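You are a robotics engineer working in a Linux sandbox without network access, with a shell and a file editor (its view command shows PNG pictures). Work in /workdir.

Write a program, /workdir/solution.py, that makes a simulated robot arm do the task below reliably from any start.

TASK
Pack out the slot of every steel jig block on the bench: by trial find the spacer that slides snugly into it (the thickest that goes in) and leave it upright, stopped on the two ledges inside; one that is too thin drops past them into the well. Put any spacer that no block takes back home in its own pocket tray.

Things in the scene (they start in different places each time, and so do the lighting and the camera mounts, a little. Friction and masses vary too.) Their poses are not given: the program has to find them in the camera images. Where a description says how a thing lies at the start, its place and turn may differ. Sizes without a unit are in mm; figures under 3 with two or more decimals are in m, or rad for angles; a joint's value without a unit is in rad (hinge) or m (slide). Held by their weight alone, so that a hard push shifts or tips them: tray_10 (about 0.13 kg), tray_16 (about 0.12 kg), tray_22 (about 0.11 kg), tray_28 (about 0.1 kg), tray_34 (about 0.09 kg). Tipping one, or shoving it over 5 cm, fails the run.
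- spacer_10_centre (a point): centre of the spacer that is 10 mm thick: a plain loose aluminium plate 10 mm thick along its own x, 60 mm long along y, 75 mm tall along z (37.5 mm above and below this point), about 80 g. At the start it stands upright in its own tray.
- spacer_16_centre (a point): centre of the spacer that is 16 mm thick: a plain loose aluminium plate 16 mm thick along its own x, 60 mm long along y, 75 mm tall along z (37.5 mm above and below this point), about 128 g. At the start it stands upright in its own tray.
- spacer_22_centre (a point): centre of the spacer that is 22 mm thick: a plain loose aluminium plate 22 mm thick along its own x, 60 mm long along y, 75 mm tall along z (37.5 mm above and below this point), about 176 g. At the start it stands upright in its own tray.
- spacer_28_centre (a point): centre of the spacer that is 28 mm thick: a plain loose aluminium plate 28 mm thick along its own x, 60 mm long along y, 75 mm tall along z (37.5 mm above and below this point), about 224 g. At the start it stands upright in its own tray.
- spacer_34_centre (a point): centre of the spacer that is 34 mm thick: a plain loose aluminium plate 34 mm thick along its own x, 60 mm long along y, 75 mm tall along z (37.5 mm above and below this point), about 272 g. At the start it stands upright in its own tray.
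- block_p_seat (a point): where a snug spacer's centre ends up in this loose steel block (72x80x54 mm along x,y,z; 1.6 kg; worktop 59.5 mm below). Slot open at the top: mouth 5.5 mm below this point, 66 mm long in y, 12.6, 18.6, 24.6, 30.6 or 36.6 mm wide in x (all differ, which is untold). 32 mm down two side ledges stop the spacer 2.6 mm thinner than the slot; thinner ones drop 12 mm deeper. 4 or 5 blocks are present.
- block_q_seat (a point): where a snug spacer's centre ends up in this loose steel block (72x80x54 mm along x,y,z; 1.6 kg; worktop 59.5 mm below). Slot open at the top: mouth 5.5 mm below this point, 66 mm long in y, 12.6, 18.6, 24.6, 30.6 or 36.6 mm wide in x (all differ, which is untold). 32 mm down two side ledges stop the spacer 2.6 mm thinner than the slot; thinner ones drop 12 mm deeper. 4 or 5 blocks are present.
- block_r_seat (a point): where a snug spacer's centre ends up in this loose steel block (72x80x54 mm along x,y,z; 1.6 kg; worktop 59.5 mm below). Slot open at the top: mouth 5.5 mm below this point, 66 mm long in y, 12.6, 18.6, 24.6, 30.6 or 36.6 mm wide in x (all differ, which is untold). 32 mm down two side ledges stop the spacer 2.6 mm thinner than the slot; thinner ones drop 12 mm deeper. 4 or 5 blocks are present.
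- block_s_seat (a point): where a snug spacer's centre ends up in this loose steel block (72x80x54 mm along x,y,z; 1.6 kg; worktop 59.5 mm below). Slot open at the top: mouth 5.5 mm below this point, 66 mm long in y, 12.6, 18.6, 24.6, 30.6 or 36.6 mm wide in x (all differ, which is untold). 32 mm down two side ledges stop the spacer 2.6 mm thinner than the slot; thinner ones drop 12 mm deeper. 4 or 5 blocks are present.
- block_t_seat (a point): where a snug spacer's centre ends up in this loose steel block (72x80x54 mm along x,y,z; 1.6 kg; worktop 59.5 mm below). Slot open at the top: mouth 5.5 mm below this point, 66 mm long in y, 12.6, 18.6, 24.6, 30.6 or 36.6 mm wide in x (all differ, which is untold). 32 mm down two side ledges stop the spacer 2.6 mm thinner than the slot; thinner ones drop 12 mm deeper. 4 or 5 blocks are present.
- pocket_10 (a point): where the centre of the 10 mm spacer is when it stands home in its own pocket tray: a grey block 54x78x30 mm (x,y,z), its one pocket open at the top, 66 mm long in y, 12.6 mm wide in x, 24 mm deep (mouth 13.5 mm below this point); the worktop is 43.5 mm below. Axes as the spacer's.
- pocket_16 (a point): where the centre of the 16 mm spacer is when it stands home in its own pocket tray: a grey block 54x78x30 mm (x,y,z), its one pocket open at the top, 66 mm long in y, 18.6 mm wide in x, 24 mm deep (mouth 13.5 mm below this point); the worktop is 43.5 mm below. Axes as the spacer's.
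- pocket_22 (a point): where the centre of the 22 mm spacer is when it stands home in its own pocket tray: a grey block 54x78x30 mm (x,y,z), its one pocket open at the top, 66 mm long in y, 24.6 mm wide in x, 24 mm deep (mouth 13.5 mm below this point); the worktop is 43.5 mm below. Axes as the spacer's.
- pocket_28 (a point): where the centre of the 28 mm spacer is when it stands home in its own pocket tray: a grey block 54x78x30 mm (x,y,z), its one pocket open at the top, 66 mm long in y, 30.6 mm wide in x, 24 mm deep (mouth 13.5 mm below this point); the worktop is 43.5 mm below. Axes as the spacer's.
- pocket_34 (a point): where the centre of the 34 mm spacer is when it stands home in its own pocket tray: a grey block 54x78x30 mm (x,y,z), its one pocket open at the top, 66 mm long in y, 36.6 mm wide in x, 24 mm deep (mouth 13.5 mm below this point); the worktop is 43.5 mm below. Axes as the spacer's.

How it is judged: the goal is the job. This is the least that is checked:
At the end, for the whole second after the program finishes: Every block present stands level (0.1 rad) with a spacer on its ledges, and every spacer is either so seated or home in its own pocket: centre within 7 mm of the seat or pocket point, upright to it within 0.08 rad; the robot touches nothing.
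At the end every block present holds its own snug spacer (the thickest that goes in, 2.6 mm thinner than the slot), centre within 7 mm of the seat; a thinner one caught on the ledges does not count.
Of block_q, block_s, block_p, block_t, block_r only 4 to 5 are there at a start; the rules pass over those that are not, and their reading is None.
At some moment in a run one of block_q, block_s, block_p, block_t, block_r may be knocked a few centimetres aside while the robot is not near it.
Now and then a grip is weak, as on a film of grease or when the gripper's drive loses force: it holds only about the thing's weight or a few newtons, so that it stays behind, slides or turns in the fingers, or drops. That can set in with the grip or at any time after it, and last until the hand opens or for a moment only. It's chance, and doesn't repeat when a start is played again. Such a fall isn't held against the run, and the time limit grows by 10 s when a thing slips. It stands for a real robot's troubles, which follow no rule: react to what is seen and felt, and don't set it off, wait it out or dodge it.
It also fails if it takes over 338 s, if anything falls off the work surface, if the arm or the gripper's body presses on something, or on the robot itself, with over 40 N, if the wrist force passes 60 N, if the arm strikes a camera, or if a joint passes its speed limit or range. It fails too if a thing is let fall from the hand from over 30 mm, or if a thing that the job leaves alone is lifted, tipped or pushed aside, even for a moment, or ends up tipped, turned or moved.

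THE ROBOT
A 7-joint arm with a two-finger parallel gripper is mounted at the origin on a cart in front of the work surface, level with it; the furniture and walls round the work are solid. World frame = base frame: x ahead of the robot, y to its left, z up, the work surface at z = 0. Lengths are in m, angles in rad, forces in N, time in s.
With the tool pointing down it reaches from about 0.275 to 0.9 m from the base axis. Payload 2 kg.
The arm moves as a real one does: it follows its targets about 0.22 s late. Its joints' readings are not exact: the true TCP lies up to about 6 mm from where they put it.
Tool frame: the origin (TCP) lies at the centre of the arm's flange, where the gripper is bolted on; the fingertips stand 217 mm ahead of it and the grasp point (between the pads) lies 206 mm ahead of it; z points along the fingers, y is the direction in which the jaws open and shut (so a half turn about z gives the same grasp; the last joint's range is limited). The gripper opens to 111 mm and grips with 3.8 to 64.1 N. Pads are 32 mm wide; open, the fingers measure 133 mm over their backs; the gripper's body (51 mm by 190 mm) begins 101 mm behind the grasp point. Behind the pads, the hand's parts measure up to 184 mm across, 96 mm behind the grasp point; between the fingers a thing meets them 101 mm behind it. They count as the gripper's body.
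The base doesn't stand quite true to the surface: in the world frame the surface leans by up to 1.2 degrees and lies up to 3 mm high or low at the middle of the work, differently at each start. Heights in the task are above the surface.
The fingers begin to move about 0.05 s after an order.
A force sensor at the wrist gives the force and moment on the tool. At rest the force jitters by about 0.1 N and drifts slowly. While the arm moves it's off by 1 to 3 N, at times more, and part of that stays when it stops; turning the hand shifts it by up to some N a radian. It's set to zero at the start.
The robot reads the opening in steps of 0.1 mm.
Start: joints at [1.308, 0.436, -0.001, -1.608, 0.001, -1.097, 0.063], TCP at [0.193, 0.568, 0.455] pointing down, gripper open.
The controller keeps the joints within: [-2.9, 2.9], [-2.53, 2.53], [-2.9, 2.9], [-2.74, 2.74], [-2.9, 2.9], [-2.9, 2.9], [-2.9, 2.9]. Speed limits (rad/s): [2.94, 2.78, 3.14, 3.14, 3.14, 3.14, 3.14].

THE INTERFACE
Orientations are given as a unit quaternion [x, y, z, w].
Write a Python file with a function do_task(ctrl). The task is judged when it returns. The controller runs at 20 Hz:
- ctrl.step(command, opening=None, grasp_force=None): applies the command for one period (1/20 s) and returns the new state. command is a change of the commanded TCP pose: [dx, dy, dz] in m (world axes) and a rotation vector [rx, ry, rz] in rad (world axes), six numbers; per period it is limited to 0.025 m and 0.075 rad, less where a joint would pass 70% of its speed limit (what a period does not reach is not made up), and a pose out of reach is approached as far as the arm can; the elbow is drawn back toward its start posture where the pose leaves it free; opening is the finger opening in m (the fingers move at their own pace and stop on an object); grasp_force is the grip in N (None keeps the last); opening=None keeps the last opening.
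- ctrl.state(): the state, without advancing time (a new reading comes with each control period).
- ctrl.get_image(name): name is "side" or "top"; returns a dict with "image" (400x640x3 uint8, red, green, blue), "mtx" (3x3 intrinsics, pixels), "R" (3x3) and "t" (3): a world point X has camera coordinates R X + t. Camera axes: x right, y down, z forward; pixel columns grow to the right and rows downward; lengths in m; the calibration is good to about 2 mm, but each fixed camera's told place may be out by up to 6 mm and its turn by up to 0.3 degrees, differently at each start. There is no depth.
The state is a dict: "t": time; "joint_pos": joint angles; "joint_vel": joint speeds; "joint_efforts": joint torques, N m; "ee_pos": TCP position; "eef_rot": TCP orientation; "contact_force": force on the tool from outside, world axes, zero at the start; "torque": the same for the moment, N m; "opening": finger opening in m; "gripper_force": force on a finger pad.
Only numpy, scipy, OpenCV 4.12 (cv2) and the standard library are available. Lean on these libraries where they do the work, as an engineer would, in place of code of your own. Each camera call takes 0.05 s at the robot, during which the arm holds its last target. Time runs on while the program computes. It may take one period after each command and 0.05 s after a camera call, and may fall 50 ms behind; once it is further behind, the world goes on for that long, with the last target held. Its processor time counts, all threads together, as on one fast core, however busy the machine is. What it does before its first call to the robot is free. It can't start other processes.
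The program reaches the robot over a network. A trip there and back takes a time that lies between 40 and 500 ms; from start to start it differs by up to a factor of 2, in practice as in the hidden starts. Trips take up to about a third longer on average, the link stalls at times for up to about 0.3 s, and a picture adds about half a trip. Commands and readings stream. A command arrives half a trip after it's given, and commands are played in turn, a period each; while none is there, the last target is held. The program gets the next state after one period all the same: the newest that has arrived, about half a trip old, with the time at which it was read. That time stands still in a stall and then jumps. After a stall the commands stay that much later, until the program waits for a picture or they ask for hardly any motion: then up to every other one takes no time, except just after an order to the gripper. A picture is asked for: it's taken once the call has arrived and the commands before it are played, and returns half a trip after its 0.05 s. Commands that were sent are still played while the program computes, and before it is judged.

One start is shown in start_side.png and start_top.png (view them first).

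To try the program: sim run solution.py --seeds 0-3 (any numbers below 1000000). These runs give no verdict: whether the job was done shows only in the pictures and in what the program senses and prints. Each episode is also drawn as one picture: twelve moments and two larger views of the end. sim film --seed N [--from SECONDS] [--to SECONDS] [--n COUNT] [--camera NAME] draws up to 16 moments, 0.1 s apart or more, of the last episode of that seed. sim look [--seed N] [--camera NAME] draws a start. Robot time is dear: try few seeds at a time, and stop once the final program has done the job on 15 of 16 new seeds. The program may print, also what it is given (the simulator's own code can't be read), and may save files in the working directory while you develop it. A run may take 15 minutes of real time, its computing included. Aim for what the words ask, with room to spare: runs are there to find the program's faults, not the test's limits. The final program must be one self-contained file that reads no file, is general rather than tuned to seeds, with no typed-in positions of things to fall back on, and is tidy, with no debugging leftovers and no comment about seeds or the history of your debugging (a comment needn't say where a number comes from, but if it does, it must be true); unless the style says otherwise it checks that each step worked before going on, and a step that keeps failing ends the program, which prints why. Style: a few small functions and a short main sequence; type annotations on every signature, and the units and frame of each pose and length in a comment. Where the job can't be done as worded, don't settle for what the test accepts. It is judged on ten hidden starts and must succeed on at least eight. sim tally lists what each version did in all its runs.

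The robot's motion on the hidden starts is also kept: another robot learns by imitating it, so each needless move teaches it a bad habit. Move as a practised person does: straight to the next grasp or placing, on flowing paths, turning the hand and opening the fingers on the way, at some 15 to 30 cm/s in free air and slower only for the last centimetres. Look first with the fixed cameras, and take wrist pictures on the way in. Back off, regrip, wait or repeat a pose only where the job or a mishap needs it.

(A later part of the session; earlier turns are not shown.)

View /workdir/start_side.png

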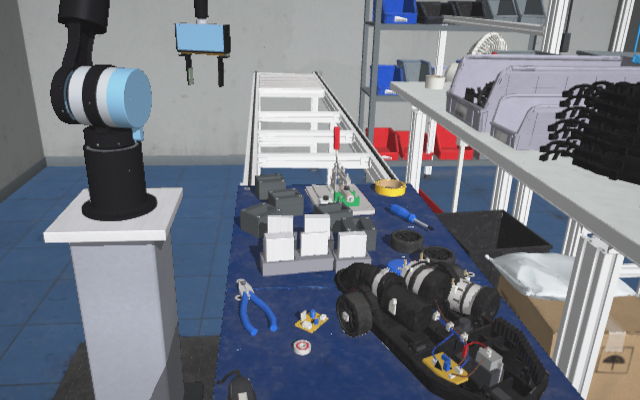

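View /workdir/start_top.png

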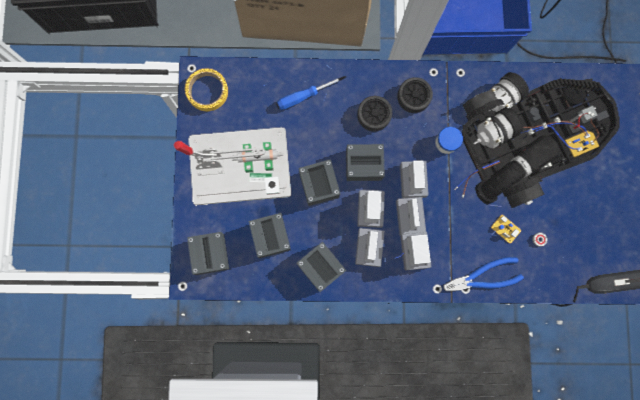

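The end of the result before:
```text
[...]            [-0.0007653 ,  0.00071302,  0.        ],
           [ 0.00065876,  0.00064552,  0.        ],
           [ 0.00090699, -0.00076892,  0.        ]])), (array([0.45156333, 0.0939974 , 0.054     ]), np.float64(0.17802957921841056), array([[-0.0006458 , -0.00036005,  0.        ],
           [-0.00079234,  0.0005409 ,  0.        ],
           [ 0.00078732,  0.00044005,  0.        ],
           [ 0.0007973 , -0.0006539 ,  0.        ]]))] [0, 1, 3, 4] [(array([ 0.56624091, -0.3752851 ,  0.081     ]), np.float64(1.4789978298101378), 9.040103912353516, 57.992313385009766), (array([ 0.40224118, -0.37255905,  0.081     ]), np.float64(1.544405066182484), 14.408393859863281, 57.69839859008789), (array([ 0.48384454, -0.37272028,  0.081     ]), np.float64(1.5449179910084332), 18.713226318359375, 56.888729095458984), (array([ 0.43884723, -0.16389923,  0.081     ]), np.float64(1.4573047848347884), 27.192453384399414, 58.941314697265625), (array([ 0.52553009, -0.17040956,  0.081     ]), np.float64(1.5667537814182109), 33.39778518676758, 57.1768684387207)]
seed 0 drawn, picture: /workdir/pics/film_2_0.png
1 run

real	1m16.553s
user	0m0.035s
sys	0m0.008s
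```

```bash
cd /workdir; ls data; cat > show.py <<'E'
import pickle,numpy as np,cv2,sys
from scipy.spatial.transform import Rotation as Ro
np.set_printoptions(linewidth=200,suppress=True,precision=2)
log,pics=pickle.load(open('data/e1.pkl','rb'))
for i,s in enumerate(log):
    if (s['tag'] in('close','touch','slide','insert') and i%2==0) or i%6==0:
        g=s['ee_pos']+Ro.from_quat(s['eef_rot']).apply([0,0,.206])
        print(i,s['tag'],round(s['t'],2),s['cmd']*1e3,(g-s['cmd'])*1e3,s['contact_force'],s['torque'],round(s['opening']*1e3,1),round(s['gripper_force'],1))
cv2.imwrite('z1.png',np.vstack([np.hstack([p['top']['image'],p['side']['image']]) for p in pics[1:7]])[...,::-1])
E
python3 show.py | head -400
```

View /workdir/pics/film_2_0.png

```text
e1.pkl
g0.pkl
0 go 0.27 [192.53 567.53 249.13] [-0.13  0.33  0.04] [-0.01 -0.05 -0.02] [-0.01 -0.01  0.  ] 111.1 0.0
6 go 0.6 [199.41 552.28 247.28] [-7.07 15.31  1.97] [-0.22  0.18  0.  ] [0.02 0.02 0.  ] 70.7 0.0
12 go 0.89 [215.37 516.92 243.01] [-16.66  37.17   4.58] [-0.4   0.08 -0.57] [ 0.03  0.01 -0.  ] 60.0 0.0
18 go 1.2 [238.77 465.06 236.75] [-24.05  54.65   6.98] [ 0.45  0.92 -0.32] [ 0.03 -0.   -0.  ] 60.0 0.0
24 go 1.5 [268.   400.3  228.93] [-30.27  69.16   8.82] [ 0.19  1.04 -0.1 ] [ 0.02  0.01 -0.  ] 60.0 0.0
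30 go 1.8 [301.42 326.23 219.98] [-34.86  79.82  10.28] [-0.46  0.48 -0.28] [0.01 0.   0.  ] 60.0 0.0
36 go 2.1 [337.41 246.46 210.35] [-37.53  86.56  11.07] [-0.08  0.12  0.55] [ 0.01  0.   -0.  ] 60.0 0.0
42 go 2.4 [374.36 164.59 200.46] [-38.73  89.43  11.46] [ 0.31 -0.12 -0.71] [-0.   -0.01 -0.  ] 60.0 0.0
48 go 2.7 [410.62  84.23 190.75] [-38.1   88.6   12.28] [ 0.28  0.49 -0.8 ] [-0.01 -0.01 -0.01] 60.0 0.0
54 go 3.0 [444.59   8.96 181.66] [-37.1   83.07  11.02] [-0.06 -1.56  0.29] [-0.01 -0.02 -0.01] 60.0 0.0
60 go 3.3 [474.63 -57.61 173.62] [-33.19  73.8   10.01] [ 0.61 -0.75 -0.45] [ 0.   -0.01 -0.  ] 60.0 0.0
66 go 3.6 [ 499.11 -111.87  167.07] [-27.52  59.27   8.64] [ 0.03 -0.56 -1.03] [-0.03 -0.02  0.01] 60.0 0.0
72 go 3.9 [ 516.42 -150.23  162.44] [-20.4   41.9    6.53] [ 0.79 -1.   -0.8 ] [-0.02 -0.01  0.  ] 60.0 0.0
78 go 4.2 [ 524.93 -169.08  160.16] [-11.14  21.46   3.76] [ 0.98 -1.2   0.35] [-0.04 -0.02 -0.01] 60.0 0.0
84 go 4.5 [ 525.53 -170.41  160.  ] [-1.64  3.84  0.7 ] [ 0.81 -0.88 -0.15] [-0.04 -0.03 -0.01] 60.0 0.0
90 go 4.8 [ 525.53 -170.41  160.  ] [ 0.48  1.02 -0.04] [ 0.52 -0.58 -0.23] [-0.01 -0.02 -0.01] 60.0 0.0
96 down 5.44 [ 525.53 -170.41  159.21] [0.3  0.14 1.19] [ 0.33 -0.66  0.06] [-0.01 -0.02 -0.  ] 60.0 0.0
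102 down 5.74 [ 525.53 -170.41  129.9 ] [ 1.08  0.34 27.33] [ 0.86 -0.77  1.03] [-0.   -0.02 -0.01] 60.0 0.0
108 down 6.03 [ 525.53 -170.41   85.15] [ 0.31 -0.09 40.37] [ 0.74 -0.55  0.18] [-0.   -0.01 -0.01] 60.0 0.0
114 down 6.34 [ 525.53 -170.41   62.  ] [-0.03  0.11 20.67] [ 0.37 -0.73 -0.14] [-0.01 -0.03 -0.  ] 60.0 0.0
120 down 6.64 [ 525.53 -170.41   62.  ] [0.12 0.42 1.83] [ 0.59 -0.59 -0.1 ] [-0.01 -0.01 -0.  ] 60.0 0.0
126 down 6.93 [ 525.53 -170.41   62.  ] [0.26 0.35 0.15] [ 0.5  -0.32  0.12] [ 0.   -0.02 -0.  ] 60.0 0.0
130 close 7.42 [ 525.53 -170.41   62.  ] [0.32 0.17 0.36] [ 0.45 -0.38 -0.07] [-0.   -0.01 -0.01] 60.0 0.0
132 close 7.53 [ 525.53 -170.41   62.  ] [0.27 0.16 0.3 ] [ 0.59 -0.38 -0.04] [ 0.   -0.02 -0.  ] 60.0 0.0
134 close 7.62 [ 525.53 -170.41   62.  ] [0.29 0.21 0.26] [ 0.61 -0.37  0.  ] [-0.01 -0.02 -0.01] 58.9 0.0
136 close 7.73 [ 525.53 -170.41   62.  ] [0.29 0.3  0.23] [ 0.68 -0.27 -0.05] [-0.   -0.02 -0.01] 56.7 0.0
138 close 7.83 [ 525.53 -170.41   62.  ] [0.33 0.29 0.31] [ 0.64 -0.33  0.02] [ 0.   -0.02 -0.01] 54.8 0.0
140 close 7.92 [ 525.53 -170.41   62.  ] [0.31 0.23 0.33] [ 0.72 -0.3   0.01] [-0.01 -0.02 -0.02] 52.9 0.0
142 close 8.03 [ 525.53 -170.41   62.  ] [0.3  0.17 0.34] [ 0.66 -0.45 -0.08] [-0.   -0.02 -0.  ] 50.7 0.0
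144 close 8.13 [ 525.53 -170.41   62.  ] [0.29 0.18 0.32] [ 0.79 -0.39 -0.15] [-0.01 -0.02 -0.01] 48.8 0.0
146 close 8.23 [ 525.53 -170.41   62.  ] [0.28 0.22 0.3 ] [ 0.79 -0.36 -0.01] [-0.   -0.03 -0.01] 46.7 0.0
148 close 8.33 [ 525.53 -170.41   62.  ] [0.3  0.21 0.31] [ 0.76 -0.51 -0.1 ] [ 0.   -0.02 -0.01] 44.8 0.0
150 close 8.43 [ 525.53 -170.41   62.  ] [0.32 0.21 0.31] [ 0.68 -0.44 -0.02] [-0.   -0.03 -0.01] 42.8 0.0
152 close 8.53 [ 525.53 -170.41   62.  ] [0.3  0.22 0.32] [ 0.7  -0.33  0.03] [-0.   -0.02 -0.01] 40.7 0.0
154 close 8.63 [ 525.53 -170.41   62.  ] [0.3  0.22 0.3 ] [ 0.74 -0.41 -0.12] [-0.01 -0.01 -0.01] 38.8 0.0
156 close 8.72 [ 525.53 -170.41   62.  ] [0.29 0.24 0.29] [0.71 0.21 0.03] [ 0.12  0.   -0.02] 36.9 0.2
158 close 8.83 [ 525.53 -170.41   62.  ] [0.23 0.38 0.28] [0.74 0.1  0.58] [ 0.18  0.01 -0.02] 34.8 7.1
160 close 8.93 [ 525.53 -170.41   62.  ] [0.28 0.39 0.29] [0.55 0.2  0.25] [ 0.2  -0.03 -0.01] 34.4 39.1
162 close 9.03 [ 525.53 -170.41   62.  ] [0.29 0.37 0.31] [0.62 0.31 0.48] [ 0.24 -0.   -0.01] 34.4 39.1
164 close 9.13 [ 525.53 -170.41   62.  ] [0.26 0.36 0.3 ] [0.57 0.48 0.53] [ 0.28 -0.   -0.01] 34.4 39.1
166 close 9.22 [ 525.53 -170.41   62.  ] [0.27 0.36 0.3 ] [0.56 0.44 0.58] [ 0.31  0.01 -0.01] 34.4 39.1
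168 close 9.33 [ 525.53 -170.41   62.  ] [0.26 0.34 0.29] [0.57 0.63 0.72] [ 0.32  0.01 -0.02] 34.4 39.1
170 close 9.43 [ 525.53 -170.41   62.  ] [0.28 0.27 0.3 ] [0.56 0.59 0.65] [ 0.32  0.   -0.01] 34.4 39.1
172 close 9.53 [ 525.53 -170.41   62.  ] [0.29 0.26 0.3 ] [0.65 0.55 0.52] [ 0.33  0.01 -0.02] 34.4 39.1
174 close 9.63 [ 525.53 -170.41   62.  ] [0.3  0.25 0.31] [0.61 0.63 0.5 ] [ 0.33  0.01 -0.01] 34.4 39.1
176 close 9.72 [ 525.53 -170.41   62.  ] [0.3  0.21 0.31] [0.54 0.47 0.39] [ 0.31  0.01 -0.01] 34.4 39.1
178 close 9.83 [ 525.53 -170.41   62.  ] [0.28 0.19 0.3 ] [0.54 0.37 0.65] [ 0.31  0.01 -0.01] 34.4 39.1
180 lift 10.29 [ 525.53 -170.41   62.65] [ 0.3   0.2  -0.34] [0.61 0.33 0.49] [ 0.31  0.01 -0.02] 34.4 39.1
186 lift 10.6 [ 525.53 -170.41   88.14] [ -0.64   0.25 -23.32] [ 0.72 -0.72 -2.66] [-0.01 -0.01 -0.01] 34.4 39.1
192 lift 10.9 [ 525.53 -170.41  132.48] [  0.43   0.31 -39.32] [ 1.19 -0.92 -2.76] [ 0.   -0.04 -0.01] 34.4 39.1
198 lift 11.2 [ 525.53 -170.41  170.53] [  0.97   0.24 -33.52] [-0.09  0.02 -2.61] [-0.   -0.02 -0.01] 34.4 39.1
204 lift 11.5 [ 525.53 -170.41  180.  ] [ 0.76 -0.02 -8.47] [ 0.53 -0.68 -2.58] [-0.   -0.02 -0.01] 34.4 39.1
210 lift 11.79 [ 525.53 -170.41  180.  ] [ 0.08  0.51 -0.92] [ 0.76 -0.58 -2.39] [-0.   -0.03  0.  ] 34.4 39.1
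216 lift 12.09 [ 525.53 -170.41  180.  ] [ 0.21  0.2  -0.03] [ 0.91 -0.58 -2.31] [-0.   -0.04 -0.01] 34.4 39.1
222 carry 12.69 [ 522.19 -158.49  180.  ] [  3.79 -11.74   0.47] [ 0.62 -0.89 -2.26] [-0.04 -0.03  0.  ] 34.4 39.1
228 carry 12.99 [ 511.2  -119.17  180.  ] [ 10.05 -36.67   0.14] [ 0.61 -1.71 -2.19] [-0.05 -0.04  0.  ] 34.4 39.1
234 carry 13.29 [495.62 -63.49 180.  ] [ 14.86 -52.38   0.29] [ 0.95 -1.16 -2.88] [-0.06 -0.04 -0.  ] 34.4 39.1
240 carry 13.59 [478.7  -3.  180. ] [ 16.56 -57.11   0.46] [ 0.75 -1.17 -2.93] [-0.03 -0.02 -0.01] 34.4 39.1
246 carry 13.89 [463.66  50.76 180.  ] [ 14.96 -50.83   0.55] [ 0.13 -1.57 -2.44] [-0.03 -0.01 -0.01] 34.4 39.1
252 carry 14.18 [453.74  86.22 180.  ] [ 10.32 -34.91   0.54] [-0.18 -0.8  -1.91] [-0.02 -0.   -0.01] 34.4 39.1
258 carry 14.48 [450.96  93.89 174.95] [ 3.13 -8.06  5.52] [-0.19 -0.83 -1.89] [ 0.    0.01 -0.01] 34.4 39.1
264 carry 14.79 [445.93  92.98 132.59] [ 5.67  0.81 39.36] [ 0.29 -1.58 -0.96] [-0.05 -0.02 -0.02] 34.4 39.1
270 carry 15.09 [444.67  92.76 122.  ] [ 0.81 -0.48 10.56] [-0.55 -1.   -2.84] [-0.05  0.02 -0.01] 34.4 39.1
276 carry 15.38 [444.67  92.76 122.  ] [0.27 0.16 0.89] [ 0.01 -1.72 -2.28] [-0.06  0.   -0.01] 34.4 39.1
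282 carry 15.69 [444.67  92.76 122.  ] [0.23 0.24 0.46] [ 0.01 -1.62 -2.33] [-0.06  0.01 -0.01] 34.4 39.1
284 touch 16.09 [444.67  92.76 121.6 ] [0.19 0.02 0.76] [ 0.02 -1.48 -2.19] [-0.05  0.01 -0.02] 34.4 39.1
286 touch 16.2 [444.67  92.76 121.19] [0.15 0.05 1.07] [ 0.03 -1.56 -2.32] [-0.05 -0.   -0.02] 34.4 39.1
288 touch 16.3 [444.67  92.76 120.79] [0.1  0.12 1.19] [ 0.04 -1.58 -2.29] [-0.04  0.01 -0.01] 34.4 39.1
290 touch 16.4 [444.67  92.76 120.39] [0.09 0.16 1.31] [-0.3  -1.57 -2.09] [-0.05  0.01 -0.02] 34.4 39.1
292 touch 16.5 [444.67  92.76 119.98] [0.12 0.1  1.38] [ 0.06 -1.39 -2.2 ] [-0.05  0.01 -0.01] 34.4 39.1
294 touch 16.6 [444.67  92.76 119.58] [0.11 0.03 1.43] [ 0.02 -1.45 -2.1 ] [-0.05  0.02 -0.01] 34.4 39.1
296 touch 16.69 [444.67  92.76 119.18] [0.15 0.01 1.58] [-0.17 -1.26 -2.23] [-0.05  0.01 -0.01] 34.4 39.1
298 touch 16.8 [444.67  92.76 118.77] [0.13 0.05 1.6 ] [ 0.08 -1.35 -2.24] [-0.04  0.01 -0.02] 34.4 39.1
300 touch 16.88 [444.67  92.76 118.37] [0.14 0.08 1.67] [ 0.24 -1.5  -2.18] [-0.05  0.   -0.01] 34.4 39.1
302 touch 16.98 [444.67  92.76 117.97] [0.13 0.08 1.68] [ 0.2  -1.53 -2.15] [-0.05  0.01 -0.02] 34.4 39.1
304 touch 17.1 [444.67  92.76 117.56] [0.12 0.07 1.61] [ 0.22 -1.41 -1.99] [-0.05  0.   -0.02] 34.4 39.1
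306 touch 17.2 [444.67  92.76 117.16] [0.14 0.05 1.62] [ 0.12 -1.59 -2.13] [-0.05  0.   -0.01] 34.4 39.1
308 touch 17.29 [444.67  92.76 116.76] [0.14 0.06 1.66] [ 0.02 -1.65 -2.15] [-0.05  0.01 -0.01] 34.4 39.1
310 touch 17.39 [444.67  92.76 116.35] [0.13 0.07 1.67] [ 0.17 -1.72 -2.2 ] [-0.06  0.01 -0.01] 34.4 39.1
312 touch 17.48 [444.67  92.76 115.95] [0.14 0.06 1.72] [ 0.03 -1.74 -2.43] [-0.06  0.   -0.01] 34.4 39.1
314 touch 17.6 [444.67  92.76 115.55] [0.16 0.07 1.69] [-0.11 -1.76 -2.61] [-0.07  0.01 -0.02] 34.4 39.1
316 touch 17.69 [444.67  92.76 115.15] [0.19 0.09 1.77] [-0.23 -1.66 -2.49] [-0.06  0.01 -0.01] 34.4 39.1
318 touch 17.8 [444.67  92.76 114.74] [0.21 0.08 1.8 ] [-0.16 -1.44 -2.26] [-0.06  0.01 -0.01] 34.4 39.1
320 touch 17.88 [444.67  92.76 114.34] [0.23 0.11 1.92] [-0.15 -1.41 -2.38] [-0.05  0.02 -0.02] 34.4 39.1
322 touch 17.99 [444.67  92.76 113.94] [0.25 0.11 1.94] [-0.07 -1.4  -2.22] [-0.06  0.01 -0.01] 34.4 39.1
324 touch 18.1 [444.67  92.76 113.53] [0.27 0.14 2.  ] [ 0.03 -1.52 -2.15] [-0.05  0.01 -0.02] 34.4 39.1
326 touch 18.2 [444.67  92.76 113.13] [0.32 0.14 2.11] [-0.02 -1.56 -2.32] [-0.05  0.01 -0.01] 34.4 39.1
328 touch 18.3 [444.67  92.76 112.73] [0.3  0.14 2.03] [ 0.33 -1.61 -2.14] [-0.06 -0.   -0.02] 34.4 39.1
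330 touch 18.38 [444.67  92.76 112.32] [0.26 0.13 2.  ] [ 0.08 -1.54 -2.03] [-0.06  0.01 -0.01] 34.4 39.1
332 touch 18.49 [444.67  92.76 111.92] [ 0.41 -0.03  1.9 ] [ 0.12 -2.4   2.19] [-0.15  0.07  0.  ] 34.3 39.1
334 touch 18.6 [444.67  92.76 111.72] [ 0.6  -0.15  1.87] [-0.36 -3.04  6.81] [-0.24  0.18  0.01] 34.3 39.1
336 touch 18.68 [444.67  92.76 111.72] [ 0.69 -0.29  1.75] [-1.09 -3.12 11.2 ] [-0.22  0.35  0.01] 34.3 39.1
338 touch 18.78 [444.67  92.76 111.72] [ 0.83 -0.29  1.65] [-1.94 -2.72 16.18] [-0.14  0.57 -0.04] 34.3 39.3
340 touch 18.9 [444.67  92.76 111.72] [ 0.9  -0.38  1.55] [-2.84 -3.23 20.77] [-0.13  0.74 -0.03] 34.3 39.3
342 touch 18.99 [444.67  92.76 111.72] [ 0.89 -0.46  1.46] [-3.42 -3.55 23.43] [-0.14  0.87 -0.06] 34.1 39.5
344 touch 19.1 [444.67  92.76 111.72] [ 0.56 -0.57  1.22] [-3.14 -4.19 23.  ] [-0.08  0.97 -0.11] 33.8 39.9
346 touch 19.2 [444.67  92.76 111.72] [ 0.59 -0.64  1.13] [-3.71 -4.3  24.65] [-0.1   1.21 -0.1 ] 33.8 40.0
348 touch 19.29 [444.67  92.76 111.72] [ 0.62 -0.74  1.06] [-3.81 -4.38 25.76] [-0.06  1.21 -0.1 ] 33.8 40.0
350 touch 19.39 [444.67  92.76 111.72] [ 0.62 -0.75  1.05] [-3.59 -4.06 25.05] [-0.    1.17 -0.08] 33.8 40.0
352 touch 19.49 [444.67  92.76 111.72] [ 0.61 -0.76  1.05] [-3.18 -4.22 24.34] [-0.02  1.07 -0.1 ] 33.8 40.0
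354 slide 19.95 [444.87  92.79 111.72] [ 0.4  -0.78  1.04] [-3.13 -4.09 24.14] [-0.01  1.04 -0.09] 33.8 40.0
356 slide 20.05 [445.26  92.86 111.72] [ 0.   -0.85  1.05] [-3.18 -4.07 24.16] [-0.01  1.05 -0.09] 33.8 40.0
358 slide 20.15 [445.66  92.93 111.72] [-0.35 -0.92  1.03] [-3.5  -4.2  25.48] [-0.    1.17 -0.08] 33.8 40.0
360 slide 20.26 [446.05  93.01 111.72] [-0.72 -1.05  1.  ] [-4.14 -4.45 25.96] [-0.12  1.35 -0.11] 33.8 40.0
362 slide 20.36 [446.45  93.08 111.72] [-1.08 -1.19  0.95] [-4.47 -4.65 25.75] [-0.11  1.37 -0.09] 33.8 40.0
364 slide 20.46 [446.84  93.15 111.72] [-1.45 -1.29  0.92] [-4.37 -4.58 26.12] [-0.07  1.36 -0.09] 33.8 40.0
366 slide 20.56 [447.23  93.22 111.72] [-1.81 -1.36  0.92] [-4.72 -4.57 25.12] [-0.11  1.5  -0.07] 33.8 40.0
368 slide 20.66 [447.63  93.29 111.72] [-2.19 -1.41  0.93] [-5.09 -4.58 23.99] [-0.13  1.58 -0.06] 33.8 40.0
370 slide 20.75 [448.02  93.36 111.72] [-2.55 -1.48  0.95] [-5.44 -4.6  23.02] [-0.18  1.66 -0.06] 33.8 40.0
372 slide 20.86 [448.41  93.43 111.72] [-2.91 -1.53  0.95] [-5.8  -4.71 21.72] [-0.24  1.76 -0.05] 33.8 40.0
374 slide 20.95 [448.81  93.5  111.72] [-3.25 -1.59  0.97] [-6.38 -4.61 22.01] [-0.25  1.88 -0.03] 33.8 40.0
376 slide 21.05 [449.2   93.57 111.72] [-3.59 -1.63  0.95] [-7.21 -4.66 23.35] [-0.23  2.07 -0.02] 33.8 40.0
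378 slide 21.15 [449.59  93.64 111.72] [-3.93 -1.7   0.95] [-7.8  -4.63 24.36] [-0.22  2.26 -0.01] 33.8 40.0
380 slide 21.26 [449.99  93.71 111.72] [-4.2  -1.77  0.92] [-7.86 -4.56 24.5 ] [-0.14  2.29  0.04] 33.8 40.0
382 slide 21.36 [450.38  93.78 111.72] [-4.25 -1.76  0.92] [-8.65 -4.51 25.32] [-0.15  2.45  0.08] 33.8 40.0
384 slide 21.45 [450.78  93.86 111.72] [-4.5  -1.77  0.9 ] [-8.88 -4.42 25.49] [-0.11  2.52  0.09] 33.8 40.0
386 slide 21.55 [451.17  93.93 111.72] [-4.55 -1.76  0.91] [-9.1  -4.13 25.24] [-0.08  2.51  0.09] 33.8 40.0
388 slide 21.66 [451.56  94.   111.72] [-4.46 -1.68  0.91] [-8.89 -4.09 24.94] [-0.06  2.52  0.09] 33.8 40.0
390 slide 21.75 [451.96  94.07 111.72] [-4.51 -1.68  0.91] [-8.89 -3.81 25.04] [-0.02  2.53  0.09] 33.8 40.0
392 slide 21.84 [452.35  94.14 111.72] [-4.57 -1.67  0.9 ] [-8.72 -3.93 25.14] [-0.01  2.52  0.09] 33.8 40.0
394 slide 21.94 [452.74  94.21 111.72] [-4.53 -1.63  0.89] [-8.82 -3.85 25.2 ] [0.01 2.51 0.09] 33.8 40.0
396 slide 22.05 [453.14  94.28 111.72] [-4.5  -1.6   0.88] [-8.83 -3.91 24.5 ] [0.01 2.48 0.07] 33.8 40.0
398 slide 22.15 [453.53  94.35 111.72] [-4.46 -1.59  0.89] [-8.94 -3.86 24.54] [0.01 2.5  0.08] 33.8 40.0
400 slide 22.15 [453.93  94.42 111.72] [-4.85 -1.66  0.89] [-8.94 -3.86 24.54] [0.01 2.5  0.08] 33.8 40.0
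402 slide 22.36 [454.32  94.49 111.72] [-4.46 -1.55  0.89] [-8.91 -3.59 24.68] [0.07 2.5  0.09] 33.8 40.0
404 slide 22.46 [454.71  94.56 111.72] [-4.61 -1.58  0.87] [-8.83 -3.54 24.71] [0.07 2.5  0.09] 33.8 40.0
406 slide 22.55 [455.11  94.63 111.72] [-4.93 -1.6   0.87] [-9.02 -3.71 24.57] [0.08 2.53 0.09] 33.8 40.0
408 slide 22.66 [455.5   94.71 111.72] [-5.04 -1.62  0.88] [-8.93 -3.75 24.36] [0.06 2.5  0.08] 33.8 40.0
410 slide 22.74 [455.89  94.78 111.72] [-5.06 -1.6   0.87] [-8.73 -3.76 24.29] [0.07 2.48 0.08] 33.8 40.0
412 slide 22.86 [456.29  94.85 111.72] [-5.03 -1.59  0.87] [-8.7  -3.45 24.41] [0.1  2.51 0.08] 33.8 40.0
414 slide 22.96 [456.68  94.92 111.72] [-5.07 -1.6   0.85] [-9.01 -3.45 24.31] [0.1  2.5  0.08] 33.8 40.0
416 slide 23.06 [457.07  94.99 111.72] [-5.03 -1.56  0.86] [-8.93 -3.82 24.4 ] [0.1  2.48 0.08] 33.8 40.0
418 slide 23.16 [457.47  95.06 111.72] [-5.02 -1.56  0.86] [-8.95 -3.62 24.28] [0.11 2.5  0.08] 33.8 40.0
420 slide 23.26 [457.86  95.13 111.72] [-5.05 -1.55  0.85] [-8.98 -3.58 24.27] [0.12 2.51 0.08] 33.8 40.0
422 slide 23.36 [458.26  95.2  111.72] [-5.02 -1.53  0.85] [-8.81 -3.49 24.09] [0.13 2.49 0.09] 33.8 40.0
424 slide 23.46 [458.45  95.24 111.72] [-4.84 -1.48  0.84] [-8.86 -3.51 24.17] [0.13 2.49 0.07] 33.8 40.0
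426 slide 23.55 [458.45  95.24 111.72] [-4.47 -1.41  0.85] [-8.76 -3.44 24.13] [0.14 2.49 0.07] 33.8 40.0
428 slide 23.65 [458.45  95.24 111.72] [-4.07 -1.33  0.85] [-8.95 -3.75 23.89] [0.13 2.48 0.07] 33.8 40.0
430 slide 23.75 [458.45  95.24 111.72] [-3.67 -1.27  0.85] [-9.01 -3.54 24.03] [0.15 2.48 0.08] 33.8 40.0
432 slide 23.86 [458.45  95.24 111.72] [-3.4  -1.21  0.85] [-8.82 -3.61 24.13] [0.15 2.49 0.08] 33.8 40.0
< truncated lines 143-186 >
....3  0.14 0.32] [ 0.67 -0.54  0.15] [-0.01 -0.02 -0.  ] 30.9 0.0
612 close 34.35 [ 566.24 -375.29   62.  ] [0.34 0.17 0.29] [ 0.77 -0.57  0.09] [-0.01 -0.02  0.  ] 28.8 0.0
614 close 34.39 [ 566.24 -375.29   62.  ] [0.34 0.17 0.29] [ 0.62 -0.58  0.08] [-0.   -0.03 -0.01] 27.9 0.0
616 close 34.39 [ 566.24 -375.29   62.  ] [0.34 0.17 0.29] [ 0.62 -0.58  0.08] [-0.   -0.03 -0.01] 27.9 0.0
618 close 34.65 [ 566.24 -375.29   62.  ] [0.42 0.15 0.32] [ 0.69 -0.62  0.21] [-0.01 -0.02 -0.  ] 24.8 0.0
620 close 34.75 [ 566.24 -375.29   62.  ] [0.42 0.17 0.3 ] [ 0.73 -0.55  0.16] [ 0.   -0.03 -0.01] 23.2 0.0
622 close 34.84 [ 566.24 -375.29   62.  ] [0.41 0.16 0.29] [ 0.66 -0.55  0.07] [-0.01 -0.02 -0.02] 21.5 0.0
624 close 34.95 [ 566.24 -375.29   62.  ] [0.4  0.1  0.33] [ 0.73 -0.64  0.13] [-0.   -0.03 -0.01] 19.3 0.0
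626 close 35.05 [ 566.24 -375.29   62.  ] [0.41 0.1  0.32] [ 0.71 -0.62  0.05] [-0.01 -0.03 -0.  ] 17.3 0.0
628 close 35.15 [ 566.24 -375.29   62.  ] [0.41 0.11 0.29] [ 0.79 -0.68  0.07] [-0.01 -0.03 -0.01] 15.3 0.0
630 close 35.25 [ 566.24 -375.29   62.  ] [0.37 0.19 0.3 ] [ 0.6  -0.44  0.34] [ 0.02 -0.03 -0.01] 13.2 0.0
632 close 35.34 [ 566.24 -375.29   62.  ] [0.33 0.2  0.31] [ 0.67 -0.55  0.26] [ 0.01 -0.02 -0.01] 11.5 0.0
634 close 35.45 [ 566.24 -375.29   62.  ] [0.27 0.4  0.21] [ 0.44 -0.6  -0.54] [ 0.01 -0.01 -0.01] 9.8 40.0
636 close 35.54 [ 566.24 -375.29   62.  ] [0.22 0.26 0.21] [ 0.6  -0.85 -0.57] [-0.01 -0.02 -0.01] 9.8 40.0
638 close 35.63 [ 566.24 -375.29   62.  ] [0.22 0.22 0.24] [ 0.6  -0.84 -0.59] [-0.01 -0.03 -0.01] 9.8 40.0
640 close 35.75 [ 566.24 -375.29   62.  ] [0.27 0.19 0.29] [ 0.57 -0.79 -0.64] [-0.01 -0.03 -0.01] 9.8 40.0
642 close 35.85 [ 566.24 -375.29   62.  ] [0.31 0.21 0.29] [ 0.53 -0.81 -0.56] [-0.01 -0.02 -0.01] 9.8 40.0
644 close 35.95 [ 566.24 -375.29   62.  ] [0.32 0.19 0.3 ] [ 0.52 -0.74 -0.5 ] [-0.   -0.02 -0.01] 9.8 40.0
646 close 36.05 [ 566.24 -375.29   62.  ] [0.33 0.18 0.32] [ 0.55 -0.87 -0.51] [-0.01 -0.01 -0.01] 9.8 40.0
648 close 36.14 [ 566.24 -375.29   62.  ] [0.26 0.19 0.29] [ 0.5  -0.73 -0.53] [-0.01 -0.02 -0.01] 9.8 40.0
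650 close 36.24 [ 566.24 -375.29   62.  ] [0.29 0.23 0.29] [ 0.55 -0.82 -0.47] [-0.   -0.03 -0.01] 9.8 40.0
654 lift 36.75 [ 566.24 -375.29   67.5 ] [ 0.23  0.22 -5.2 ] [ 0.46 -0.77 -0.52] [-0.01 -0.02 -0.01] 9.8 40.0
660 lift 37.06 [ 566.24 -375.29  102.06] [ -0.64   0.79 -32.42] [ 0.73 -0.94 -1.32] [-0.   -0.03 -0.01] 9.8 40.0
666 lift 37.36 [ 566.24 -375.29  147.1 ] [  0.46  -0.17 -39.48] [ 1.12 -0.55 -0.11] [ 0.   -0.03 -0.01] 9.8 40.0
672 lift 37.66 [ 566.24 -375.29  177.48] [  0.85   0.18 -26.9 ] [ 0.22 -0.99 -0.12] [ 0.   -0.02  0.  ] 9.8 40.0
678 lift 37.96 [ 566.24 -375.29  180.  ] [ 0.57 -0.06 -3.33] [ 0.91 -0.65 -0.16] [-0.   -0.02 -0.01] 9.8 40.0
684 lift 38.26 [ 566.24 -375.29  180.  ] [ 0.05  0.34 -0.81] [ 0.68 -0.73 -0.76] [-0.01 -0.03 -0.01] 9.8 40.0
690 carry 38.81 [ 565.95 -374.51  180.  ] [ 0.64 -0.58  0.21] [ 0.77 -0.61 -0.72] [-0.   -0.02 -0.01] 9.8 40.0
696 carry 39.17 [ 553.62 -341.39  180.  ] [ 12.81 -33.1    0.54] [ 0.58 -0.61 -0.65] [-0.03 -0.05 -0.01] 9.8 40.0
702 carry 39.48 [ 528.25 -273.32  180.  ] [ 27.64 -74.49  -0.04] [-0.29 -0.72 -0.29] [-0.06 -0.04 -0.01] 9.8 40.0
708 carry 39.77 [ 496.97 -189.35  180.  ] [ 37.24 -98.02   0.6 ] [ 0.34 -1.77 -0.78] [-0.05 -0.03 -0.  ] 9.8 40.0
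714 carry 40.06 [ 466.87 -108.55  180.  ] [ 38.58 -99.6    1.07] [ 0.17 -0.59 -0.89] [-0.04 -0.   -0.02] 9.8 40.0
720 carry 40.38 [445.07 -50.01 180.  ] [ 28.34 -71.46   1.29] [-0.1  -0.72 -0.12] [ 0.   -0.01 -0.01] 9.8 40.0
726 carry 40.67 [438.2  -32.04 178.65] [ 11.44 -26.54   2.66] [ 0.19 -2.12 -1.13] [ 0.    0.02 -0.02] 9.8 40.0
732 carry 40.97 [433.68 -33.46 139.43] [ 6.11  0.16 40.55] [ 0.2  -1.2  -0.44] [ 0.    0.01 -0.02] 9.8 40.0
738 carry 41.27 [431.67 -34.09 122.  ] [ 3.48  0.4  26.46] [ 0.45 -1.73 -0.74] [-0.03  0.   -0.01] 9.8 40.0
744 carry 41.57 [431.67 -34.09 122.  ] [-0.14 -0.49  1.94] [ 0.13 -1.44 -0.77] [-0.04 -0.   -0.  ] 9.8 40.0
750 carry 41.88 [431.67 -34.09 122.  ] [0.23 0.31 0.37] [ 0.18 -1.34 -0.56] [-0.04 -0.   -0.  ] 9.8 40.0
752 touch 42.34 [431.67 -34.09 121.8 ] [0.17 0.06 0.54] [ 0.17 -1.53 -0.63] [-0.04 -0.   -0.02] 9.8 40.0
754 touch 42.44 [431.67 -34.09 121.4 ] [0.14 0.04 0.92] [ 0.14 -1.5  -0.52] [-0.04  0.   -0.02] 9.8 40.0
756 touch 42.54 [431.67 -34.09 120.99] [0.21 0.1  1.23] [ 0.09 -1.45 -0.54] [-0.04 -0.   -0.01] 9.8 40.0
758 touch 42.64 [431.67 -34.09 120.59] [0.2  0.14 1.36] [ 0.19 -1.54 -0.65] [-0.04  0.   -0.02] 9.8 40.0
760 touch 42.73 [431.67 -34.09 120.19] [0.19 0.13 1.49] [ 0.23 -1.43 -0.66] [-0.04 -0.   -0.01] 9.8 40.0
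762 touch 42.83 [431.67 -34.09 119.78] [0.22 0.07 1.58] [ 0.39 -1.36 -0.51] [-0.04 -0.   -0.01] 9.8 40.0
764 touch 42.93 [431.67 -34.09 119.38] [0.24 0.06 1.68] [ 0.16 -1.3  -0.56] [-0.04 -0.   -0.01] 9.8 40.0
766 touch 43.04 [431.67 -34.09 118.98] [0.3  0.07 1.77] [ 0.13 -1.29 -0.53] [-0.05 -0.   -0.01] 9.8 40.0
768 touch 43.14 [431.67 -34.09 118.57] [0.36 0.1  1.9 ] [ 0.2  -1.28 -0.46] [-0.04  0.   -0.02] 9.8 40.0
770 touch 43.23 [431.67 -34.09 118.17] [0.35 0.09 1.9 ] [ 0.18 -1.35 -0.32] [-0.04 -0.   -0.01] 9.8 40.0
772 touch 43.34 [431.67 -34.09 117.77] [0.27 0.07 1.7 ] [ 0.09 -1.31 -0.57] [-0.04 -0.   -0.01] 9.8 40.0
774 touch 43.43 [431.67 -34.09 117.36] [0.19 0.08 1.58] [ 0.12 -1.23 -0.61] [-0.03  0.01 -0.01] 9.8 40.0
776 touch 43.53 [431.67 -34.09 116.96] [0.16 0.07 1.51] [ 0.03 -1.29 -0.54] [-0.03  0.   -0.01] 9.8 40.0
778 touch 43.63 [431.67 -34.09 116.56] [0.17 0.06 1.51] [ 0.07 -1.4  -0.57] [-0.04  0.01 -0.01] 9.8 40.0
780 touch 43.73 [431.67 -34.09 116.15] [0.16 0.07 1.5 ] [-0.14 -1.11 -0.44] [-0.04  0.01 -0.02] 9.8 40.0
782 touch 43.84 [431.67 -34.09 115.75] [0.17 0.05 1.47] [-0.08 -1.33 -0.51] [-0.04 -0.   -0.01] 9.8 40.0
784 touch 43.88 [431.67 -34.09 115.35] [0.15 0.06 1.72] [ 0.15 -1.45 -0.55] [-0.04 -0.01 -0.01] 9.8 40.0
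786 touch 44.03 [431.67 -34.09 114.94] [0.12 0.07 1.47] [ 0.12 -1.66 -0.45] [-0.04 -0.   -0.01] 9.8 40.0
788 touch 44.14 [431.67 -34.09 114.54] [0.13 0.08 1.52] [ 0.14 -1.37 -0.59] [-0.04 -0.   -0.02] 9.8 40.0
790 touch 44.24 [431.67 -34.09 114.14] [0.16 0.06 1.65] [ 0.2  -1.53 -0.54] [-0.05 -0.   -0.02] 9.8 40.0
792 touch 44.33 [431.67 -34.09 113.73] [0.17 0.06 1.77] [ 0.   -1.45 -0.63] [-0.04  0.01 -0.01] 9.8 40.0
794 touch 44.44 [431.67 -34.09 113.33] [0.16 0.08 1.72] [-0.03 -1.16 -0.73] [-0.04  0.   -0.01] 9.8 40.0
796 touch 44.53 [431.67 -34.09 112.93] [0.15 0.08 1.74] [ 0.18 -1.31 -0.66] [-0.04 -0.   -0.02] 9.8 40.0
798 touch 44.64 [431.67 -34.09 112.52] [0.15 0.07 1.72] [ 0.08 -1.57 -0.58] [-0.04  0.   -0.01] 9.8 40.0
800 touch 44.74 [431.67 -34.09 112.12] [0.15 0.06 1.72] [-0.14 -1.44 -0.76] [-0.04  0.   -0.02] 9.8 40.0
802 touch 44.83 [431.67 -34.09 111.72] [0.12 0.05 1.74] [-0.01 -1.45 -0.63] [-0.04  0.01 -0.02] 9.8 40.0
804 touch 44.93 [431.67 -34.09 111.31] [0.14 0.06 1.75] [ 0.2  -1.26 -0.77] [-0.04 -0.   -0.02] 9.8 40.0
806 touch 45.04 [431.67 -34.09 110.91] [0.17 0.08 1.72] [ 0.25 -1.51 -0.65] [-0.04  0.   -0.01] 9.8 40.0
808 touch 45.14 [431.67 -34.09 110.51] [0.15 0.05 1.73] [-0.   -1.67 -0.66] [-0.05  0.   -0.02] 9.8 40.0
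810 touch 45.24 [431.67 -34.09 110.1 ] [0.14 0.07 1.71] [ 0.06 -1.73 -0.62] [-0.05  0.   -0.01] 9.8 40.0
812 touch 45.33 [431.67 -34.09 109.7 ] [0.14 0.07 1.77] [ 0.15 -1.45 -0.75] [-0.05  0.   -0.01] 9.8 40.0
814 touch 45.44 [431.67 -34.09 109.3 ] [0.13 0.07 1.72] [ 0.03 -1.61 -0.71] [-0.05 -0.   -0.01] 9.8 40.0
816 touch 45.54 [431.67 -34.09 108.9 ] [0.15 0.07 1.72] [ 0.09 -1.7  -0.8 ] [-0.04 -0.   -0.01] 9.8 40.0
818 touch 45.56 [431.67 -34.09 108.49] [0.16 0.05 2.07] [-0.01 -1.7  -0.63] [-0.04 -0.   -0.02] 9.8 40.0
820 touch 45.74 [431.67 -34.09 108.09] [0.13 0.08 1.72] [-0.   -1.42 -0.55] [-0.04  0.   -0.  ] 9.8 40.0
822 touch 45.84 [431.67 -34.09 107.69] [0.14 0.06 1.74] [ 0.   -1.44 -0.49] [-0.04  0.01 -0.01] 9.8 40.0
824 touch 45.94 [431.67 -34.09 107.28] [0.15 0.08 1.79] [ 0.14 -1.32 -0.76] [-0.03  0.   -0.01] 9.8 40.0
826 touch 46.02 [431.67 -34.09 106.88] [0.15 0.06 1.87] [ 0.04 -1.36 -0.67] [-0.04  0.01 -0.01] 9.8 40.0
828 touch 46.14 [431.67 -34.09 106.48] [0.13 0.06 1.82] [ 0.06 -1.28 -0.49] [-0.03 -0.01 -0.01] 9.8 40.0
830 touch 46.24 [431.67 -34.09 106.07] [0.16 0.07 1.82] [ 0.05 -1.52 -0.41] [-0.03  0.01 -0.02] 9.8 40.0
832 touch 46.34 [431.67 -34.09 105.67] [0.15 0.07 1.82] [-0.06 -1.36 -0.77] [-0.04  0.   -0.01] 9.8 40.0
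834 touch 46.43 [431.67 -34.09 105.27] [0.15 0.08 1.84] [ 0.05 -1.28 -0.77] [-0.04  0.01 -0.02] 9.8 40.0
836 touch 46.54 [431.67 -34.09 104.86] [0.14 0.07 1.82] [-0.07 -1.35 -0.68] [-0.04 -0.01 -0.02] 9.8 40.0
838 touch 46.63 [431.67 -34.09 104.46] [0.15 0.06 1.85] [ 0.2  -1.49 -0.47] [-0.05  0.   -0.01] 9.8 40.0
840 touch 46.74 [431.67 -34.09 104.06] [0.15 0.08 1.82] [-0.08 -1.56 -0.54] [-0.03  0.   -0.01] 9.8 40.0
842 touch 46.84 [431.67 -34.09 103.65] [0.16 0.07 1.84] [ 0.22 -1.33 -0.54] [-0.04 -0.01 -0.01] 9.8 40.0
844 touch 46.94 [431.67 -34.09 103.25] [0.14 0.08 1.81] [ 0.18 -1.34 -0.58] [-0.03 -0.01 -0.02] 9.8 40.0
846 touch 47.04 [431.67 -34.09 102.85] [0.15 0.06 1.82] [ 0.16 -1.4  -0.58] [-0.03 -0.   -0.02] 9.8 40.0
848 touch 47.1 [431.67 -34.09 102.44] [0.15 0.06 1.99] [ 0.14 -1.22 -0.43] [-0.04 -0.   -0.01] 9.8 40.0
850 touch 47.24 [431.67 -34.09 102.04] [0.14 0.08 1.82] [ 0.14 -1.22 -0.7 ] [-0.04  0.   -0.01] 9.8 40.0
852 touch 47.34 [431.67 -34.09 101.64] [0.16 0.07 1.82] [ 0.06 -1.27 -0.41] [-0.04  0.   -0.01] 9.8 40.0
854 touch 47.44 [431.67 -34.09 101.23] [0.14 0.08 1.82] [ 0.17 -1.28 -0.4 ] [-0.04 -0.01 -0.01] 9.8 40.0
856 touch 47.54 [431.67 -34.09 100.83] [0.14 0.06 1.82] [ 0.13 -1.39 -0.67] [-0.04 -0.   -0.01] 9.8 40.0
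858 touch 47.63 [431.67 -34.09 100.43] [0.15 0.06 1.85] [ 0.04 -1.43 -0.63] [-0.03 -0.   -0.01] 9.8 40.0
860 touch 47.73 [431.67 -34.09 100.02] [0.14 0.06 1.85] [-0.05 -1.44 -0.53] [-0.05  0.   -0.02] 9.8 40.0
862 touch 47.83 [431.67 -34.09  99.62] [0.12 0.07 1.86] [ 0.1  -1.38 -0.55] [-0.04  0.   -0.02] 9.8 40.0
864 touch 47.93 [431.67 -34.09  99.22] [0.14 0.05 1.84] [ 0.41 -1.3  -0.44] [-0.05 -0.   -0.01] 9.8 40.0
866 touch 48.03 [431.67 -34.09  98.81] [0.14 0.06 1.86] [ 0.4 -1.4 -0.4] [-0.04 -0.01 -0.01] 9.8 40.0
868 touch 48.14 [431.67 -34.09  98.41] [0.15 0.07 1.84] [ 0.06 -1.45 -0.64] [-0.05 -0.   -0.01] 9.8 40.0
870 touch 48.24 [431.67 -34.09  98.01] [0.15 0.07 1.83] [ 0.05 -1.56 -0.5 ] [-0.04 -0.   -0.02] 9.8 40.0
872 touch 48.33 [431.67 -34.09  97.6 ] [0.15 0.06 1.86] [ 0.18 -1.61 -0.35] [-0.05  0.01 -0.02] 9.8 40.0
874 touch 48.44 [431.67 -34.09  97.2 ] [0.15 0.05 1.83] [ 0.21 -1.39 -0.52] [-0.04 -0.01 -0.02] 9.8 40.0
876 touch 48.53 [431.67 -34.09  97.  ] [0.14 0.06 1.65] [-0.04 -1.53 -0.46] [-0.04 -0.   -0.01] 9.8 40.0
878 touch 48.63 [431.67 -34.09  97.  ] [0.14 0.04 1.25] [ 0.21 -1.66 -0.53] [-0.04  0.01 -0.01] 9.8 40.0
880 touch 48.73 [431.67 -34.09  97.  ] [0.17 0.05 0.85] [ 0.25 -1.4  -0.52] [-0.03 -0.   -0.01] 9.8 40.0
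882 touch 48.84 [431.67 -34.09  97.  ] [0.12 0.06 0.5 ] [ 0.23 -1.24 -0.35] [-0.03 -0.   -0.01] 9.8 40.0
884 touch 48.94 [431.67 -34.09  97.  ] [0.1  0.07 0.36] [ 0.24 -1.27 -0.49] [-0.03 -0.01 -0.01] 9.8 40.0
886 touch 49.04 [431.67 -34.09  97.  ] [0.14 0.08 0.32] [ 0.31 -1.26 -0.33] [-0.03 -0.01 -0.01] 9.8 40.0
888 touch 49.14 [431.67 -34.09  97.  ] [0.15 0.12 0.31] [ 0.07 -1.15 -0.42] [-0.04 -0.   -0.01] 9.8 40.0
890 touch 49.24 [431.67 -34.09  97.  ] [0.13 0.07 0.29] [ 0.27 -1.21 -0.34] [-0.03 -0.   -0.01] 9.8 40.0
892 touch 49.34 [431.67 -34.09  97.  ] [0.13 0.07 0.28] [ 0.17 -1.22 -0.38] [-0.03 -0.   -0.01] 9.8 40.0
894 touch 49.44 [431.67 -34.09  97.  ] [0.13 0.06 0.27] [ 0.22 -1.28 -0.29] [-0.03 -0.01 -0.01] 9.8 40.0
896 slide 49.83 [431.87 -34.03  97.  ] [-0.09  0.01  0.22] [ 0.21 -1.27 -0.28] [-0.03 -0.01 -0.01] 9.8 40.0
898 slide 49.92 [431.87 -34.03  97.  ] [-0.11 -0.02  0.22] [ 0.31 -1.16 -0.29] [-0.04 -0.   -0.01] 9.8 40.0
900 slide 50.02 [431.87 -34.03  97.  ] [-0.07  0.02  0.22] [ 0.21 -1.29 -0.39] [-0.04 -0.   -0.02] 9.8 40.0
902 slide 50.12 [431.87 -34.03  97.  ] [-0.08  0.04  0.21] [ 0.24 -1.24 -0.48] [-0.03 -0.01 -0.01] 9.8 40.0
904 slide 50.23 [431.87 -34.03  97.  ] [-0.05  0.1   0.21] [ 0.22 -1.28 -0.47] [-0.03 -0.   -0.01] 9.8 40.0
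906 slide 50.33 [431.87 -34.03  97.  ] [-0.04  0.1   0.21] [ 0.23 -1.22 -0.46] [-0.04 -0.   -0.01] 9.8 40.0
908 slide 50.42 [431.87 -34.03  97.  ] [-0.04  0.05  0.2 ] [ 0.2  -1.27 -0.45] [-0.03 -0.01 -0.02] 9.8 40.0
910 slide 50.52 [431.87 -34.03  97.  ] [-0.03  0.01  0.2 ] [ 0.25 -1.23 -0.61] [-0.04 -0.   -0.01] 9.8 40.0
912 slide 50.62 [431.87 -34.03  97.  ] [-0.01  0.04  0.2 ] [ 0.27 -1.16 -0.57] [-0.04 -0.01 -0.  ] 9.8 40.0
914 slide 50.73 [431.87 -34.03  97.  ] [-0.02  0.03  0.19] [ 0.2  -1.19 -0.38] [-0.03 -0.01 -0.02] 9.8 40.0
916 slide 50.73 [431.87 -34.03  97.  ] [-0.01  0.05  0.19] [ 0.2  -1.22 -0.44] [-0.04 -0.01 -0.02] 9.8 40.0
918 insert 50.92 [431.87 -34.03  96.  ] [0.01 0.06 1.18] [ 0.24 -1.2  -0.46] [-0.03 -0.01 -0.01] 9.8 40.0
920 insert 51.02 [431.87 -34.03  95.  ] [0.02 0.06 2.18] [ 0.28 -1.27 -0.52] [-0.03 -0.   -0.01] 9.8 40.0
922 insert 51.12 [431.87 -34.03  94.  ] [0.03 0.09 3.15] [ 0.17 -1.36 -0.61] [-0.03  0.01 -0.01] 9.8 40.0
924 insert 51.22 [431.87 -34.03  93.  ] [0.56 0.04 4.02] [ 0.44 -1.24 -0.41] [-0.03 -0.01 -0.01] 9.8 40.0
926 insert 51.32 [431.87 -34.03  92.  ] [ 0.72 -0.02  4.23] [ 0.1  -1.37 -0.29] [-0.05  0.06 -0.01] 9.8 40.0
928 insert 51.42 [431.87 -34.03  91.  ] [ 0.7  -0.09  4.03] [ 0.19 -1.23 -0.6 ] [-0.03  0.01 -0.01] 9.8 40.0
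930 insert 51.52 [431.87 -34.03  90.  ] [ 0.45 -0.14  3.75] [ 0.29 -1.21 -0.4 ] [-0.02 -0.01 -0.01] 9.8 40.0
932 insert 51.62 [431.87 -34.03  89.  ] [ 0.28 -0.05  3.67] [ 0.33 -1.34 -0.38] [-0.04 -0.   -0.01] 9.8 40.0
934 insert 51.71 [431.87 -34.03  88.  ] [ 0.25 -0.02  3.84] [ 0.2  -1.48 -0.53] [-0.03  0.01 -0.02] 9.8 40.0
936 insert 51.83 [431.87 -34.03  87.  ] [0.18 0.02 3.67] [ 0.37 -1.53 -0.54] [-0.04 -0.01 -0.02] 9.8 40.0
938 insert 51.92 [431.87 -34.03  86.  ] [0.18 0.03 3.66] [-0.13 -1.41 -0.81] [-0.04  0.   -0.02] 9.8 40.0
940 insert 52.02 [431.87 -34.03  85.  ] [0.17 0.05 3.66] [ 0.01 -1.55 -0.7 ] [-0.05 -0.01 -0.01] 9.8 40.0
942 insert 52.12 [431.87 -34.03  84.  ] [0.16 0.06 3.65] [-0.05 -1.47 -0.76] [-0.04  0.01 -0.01] 9.8 40.0
944 insert 52.22 [431.87 -34.03  83.  ] [0.18 0.07 3.74] [ 0.19 -1.38 -0.86] [-0.04 -0.   -0.02] 9.8 40.0
946 insert 52.32 [431.87 -34.03  82.  ] [0.14 0.06 3.72] [ 0.02 -1.67 -0.84] [-0.04  0.01 -0.01] 9.8 40.0
948 insert 52.42 [431.87 -34.03  81.  ] [0.14 0.06 3.74] [-0.07 -1.72 -0.55] [-0.05  0.01 -0.02] 9.8 40.0
950 insert 52.52 [431.87 -34.03  80.  ] [0.17 0.06 3.67] [-0.13 -1.96  2.11] [-0.08  0.02 -0.01] 9.8 40.0
952 insert 52.62 [431.87 -34.03  79.5 ] [ 0.3  -0.14  3.86] [-1.91 -1.07 27.52] [ 0.61  0.72 -0.  ] 9.8 40.0
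954 insert 52.72 [431.87 -34.03  79.5 ] [ 0.4  -0.23  3.78] [-3.75  0.15 39.54] [0.88 1.17 0.  ] 9.8 40.0
956 insert 52.82 [431.87 -34.03  79.5 ] [ 0.59 -0.34  3.66] [-5.68  0.92 52.41] [ 0.9   1.75 -0.01] 9.8 40.0
```

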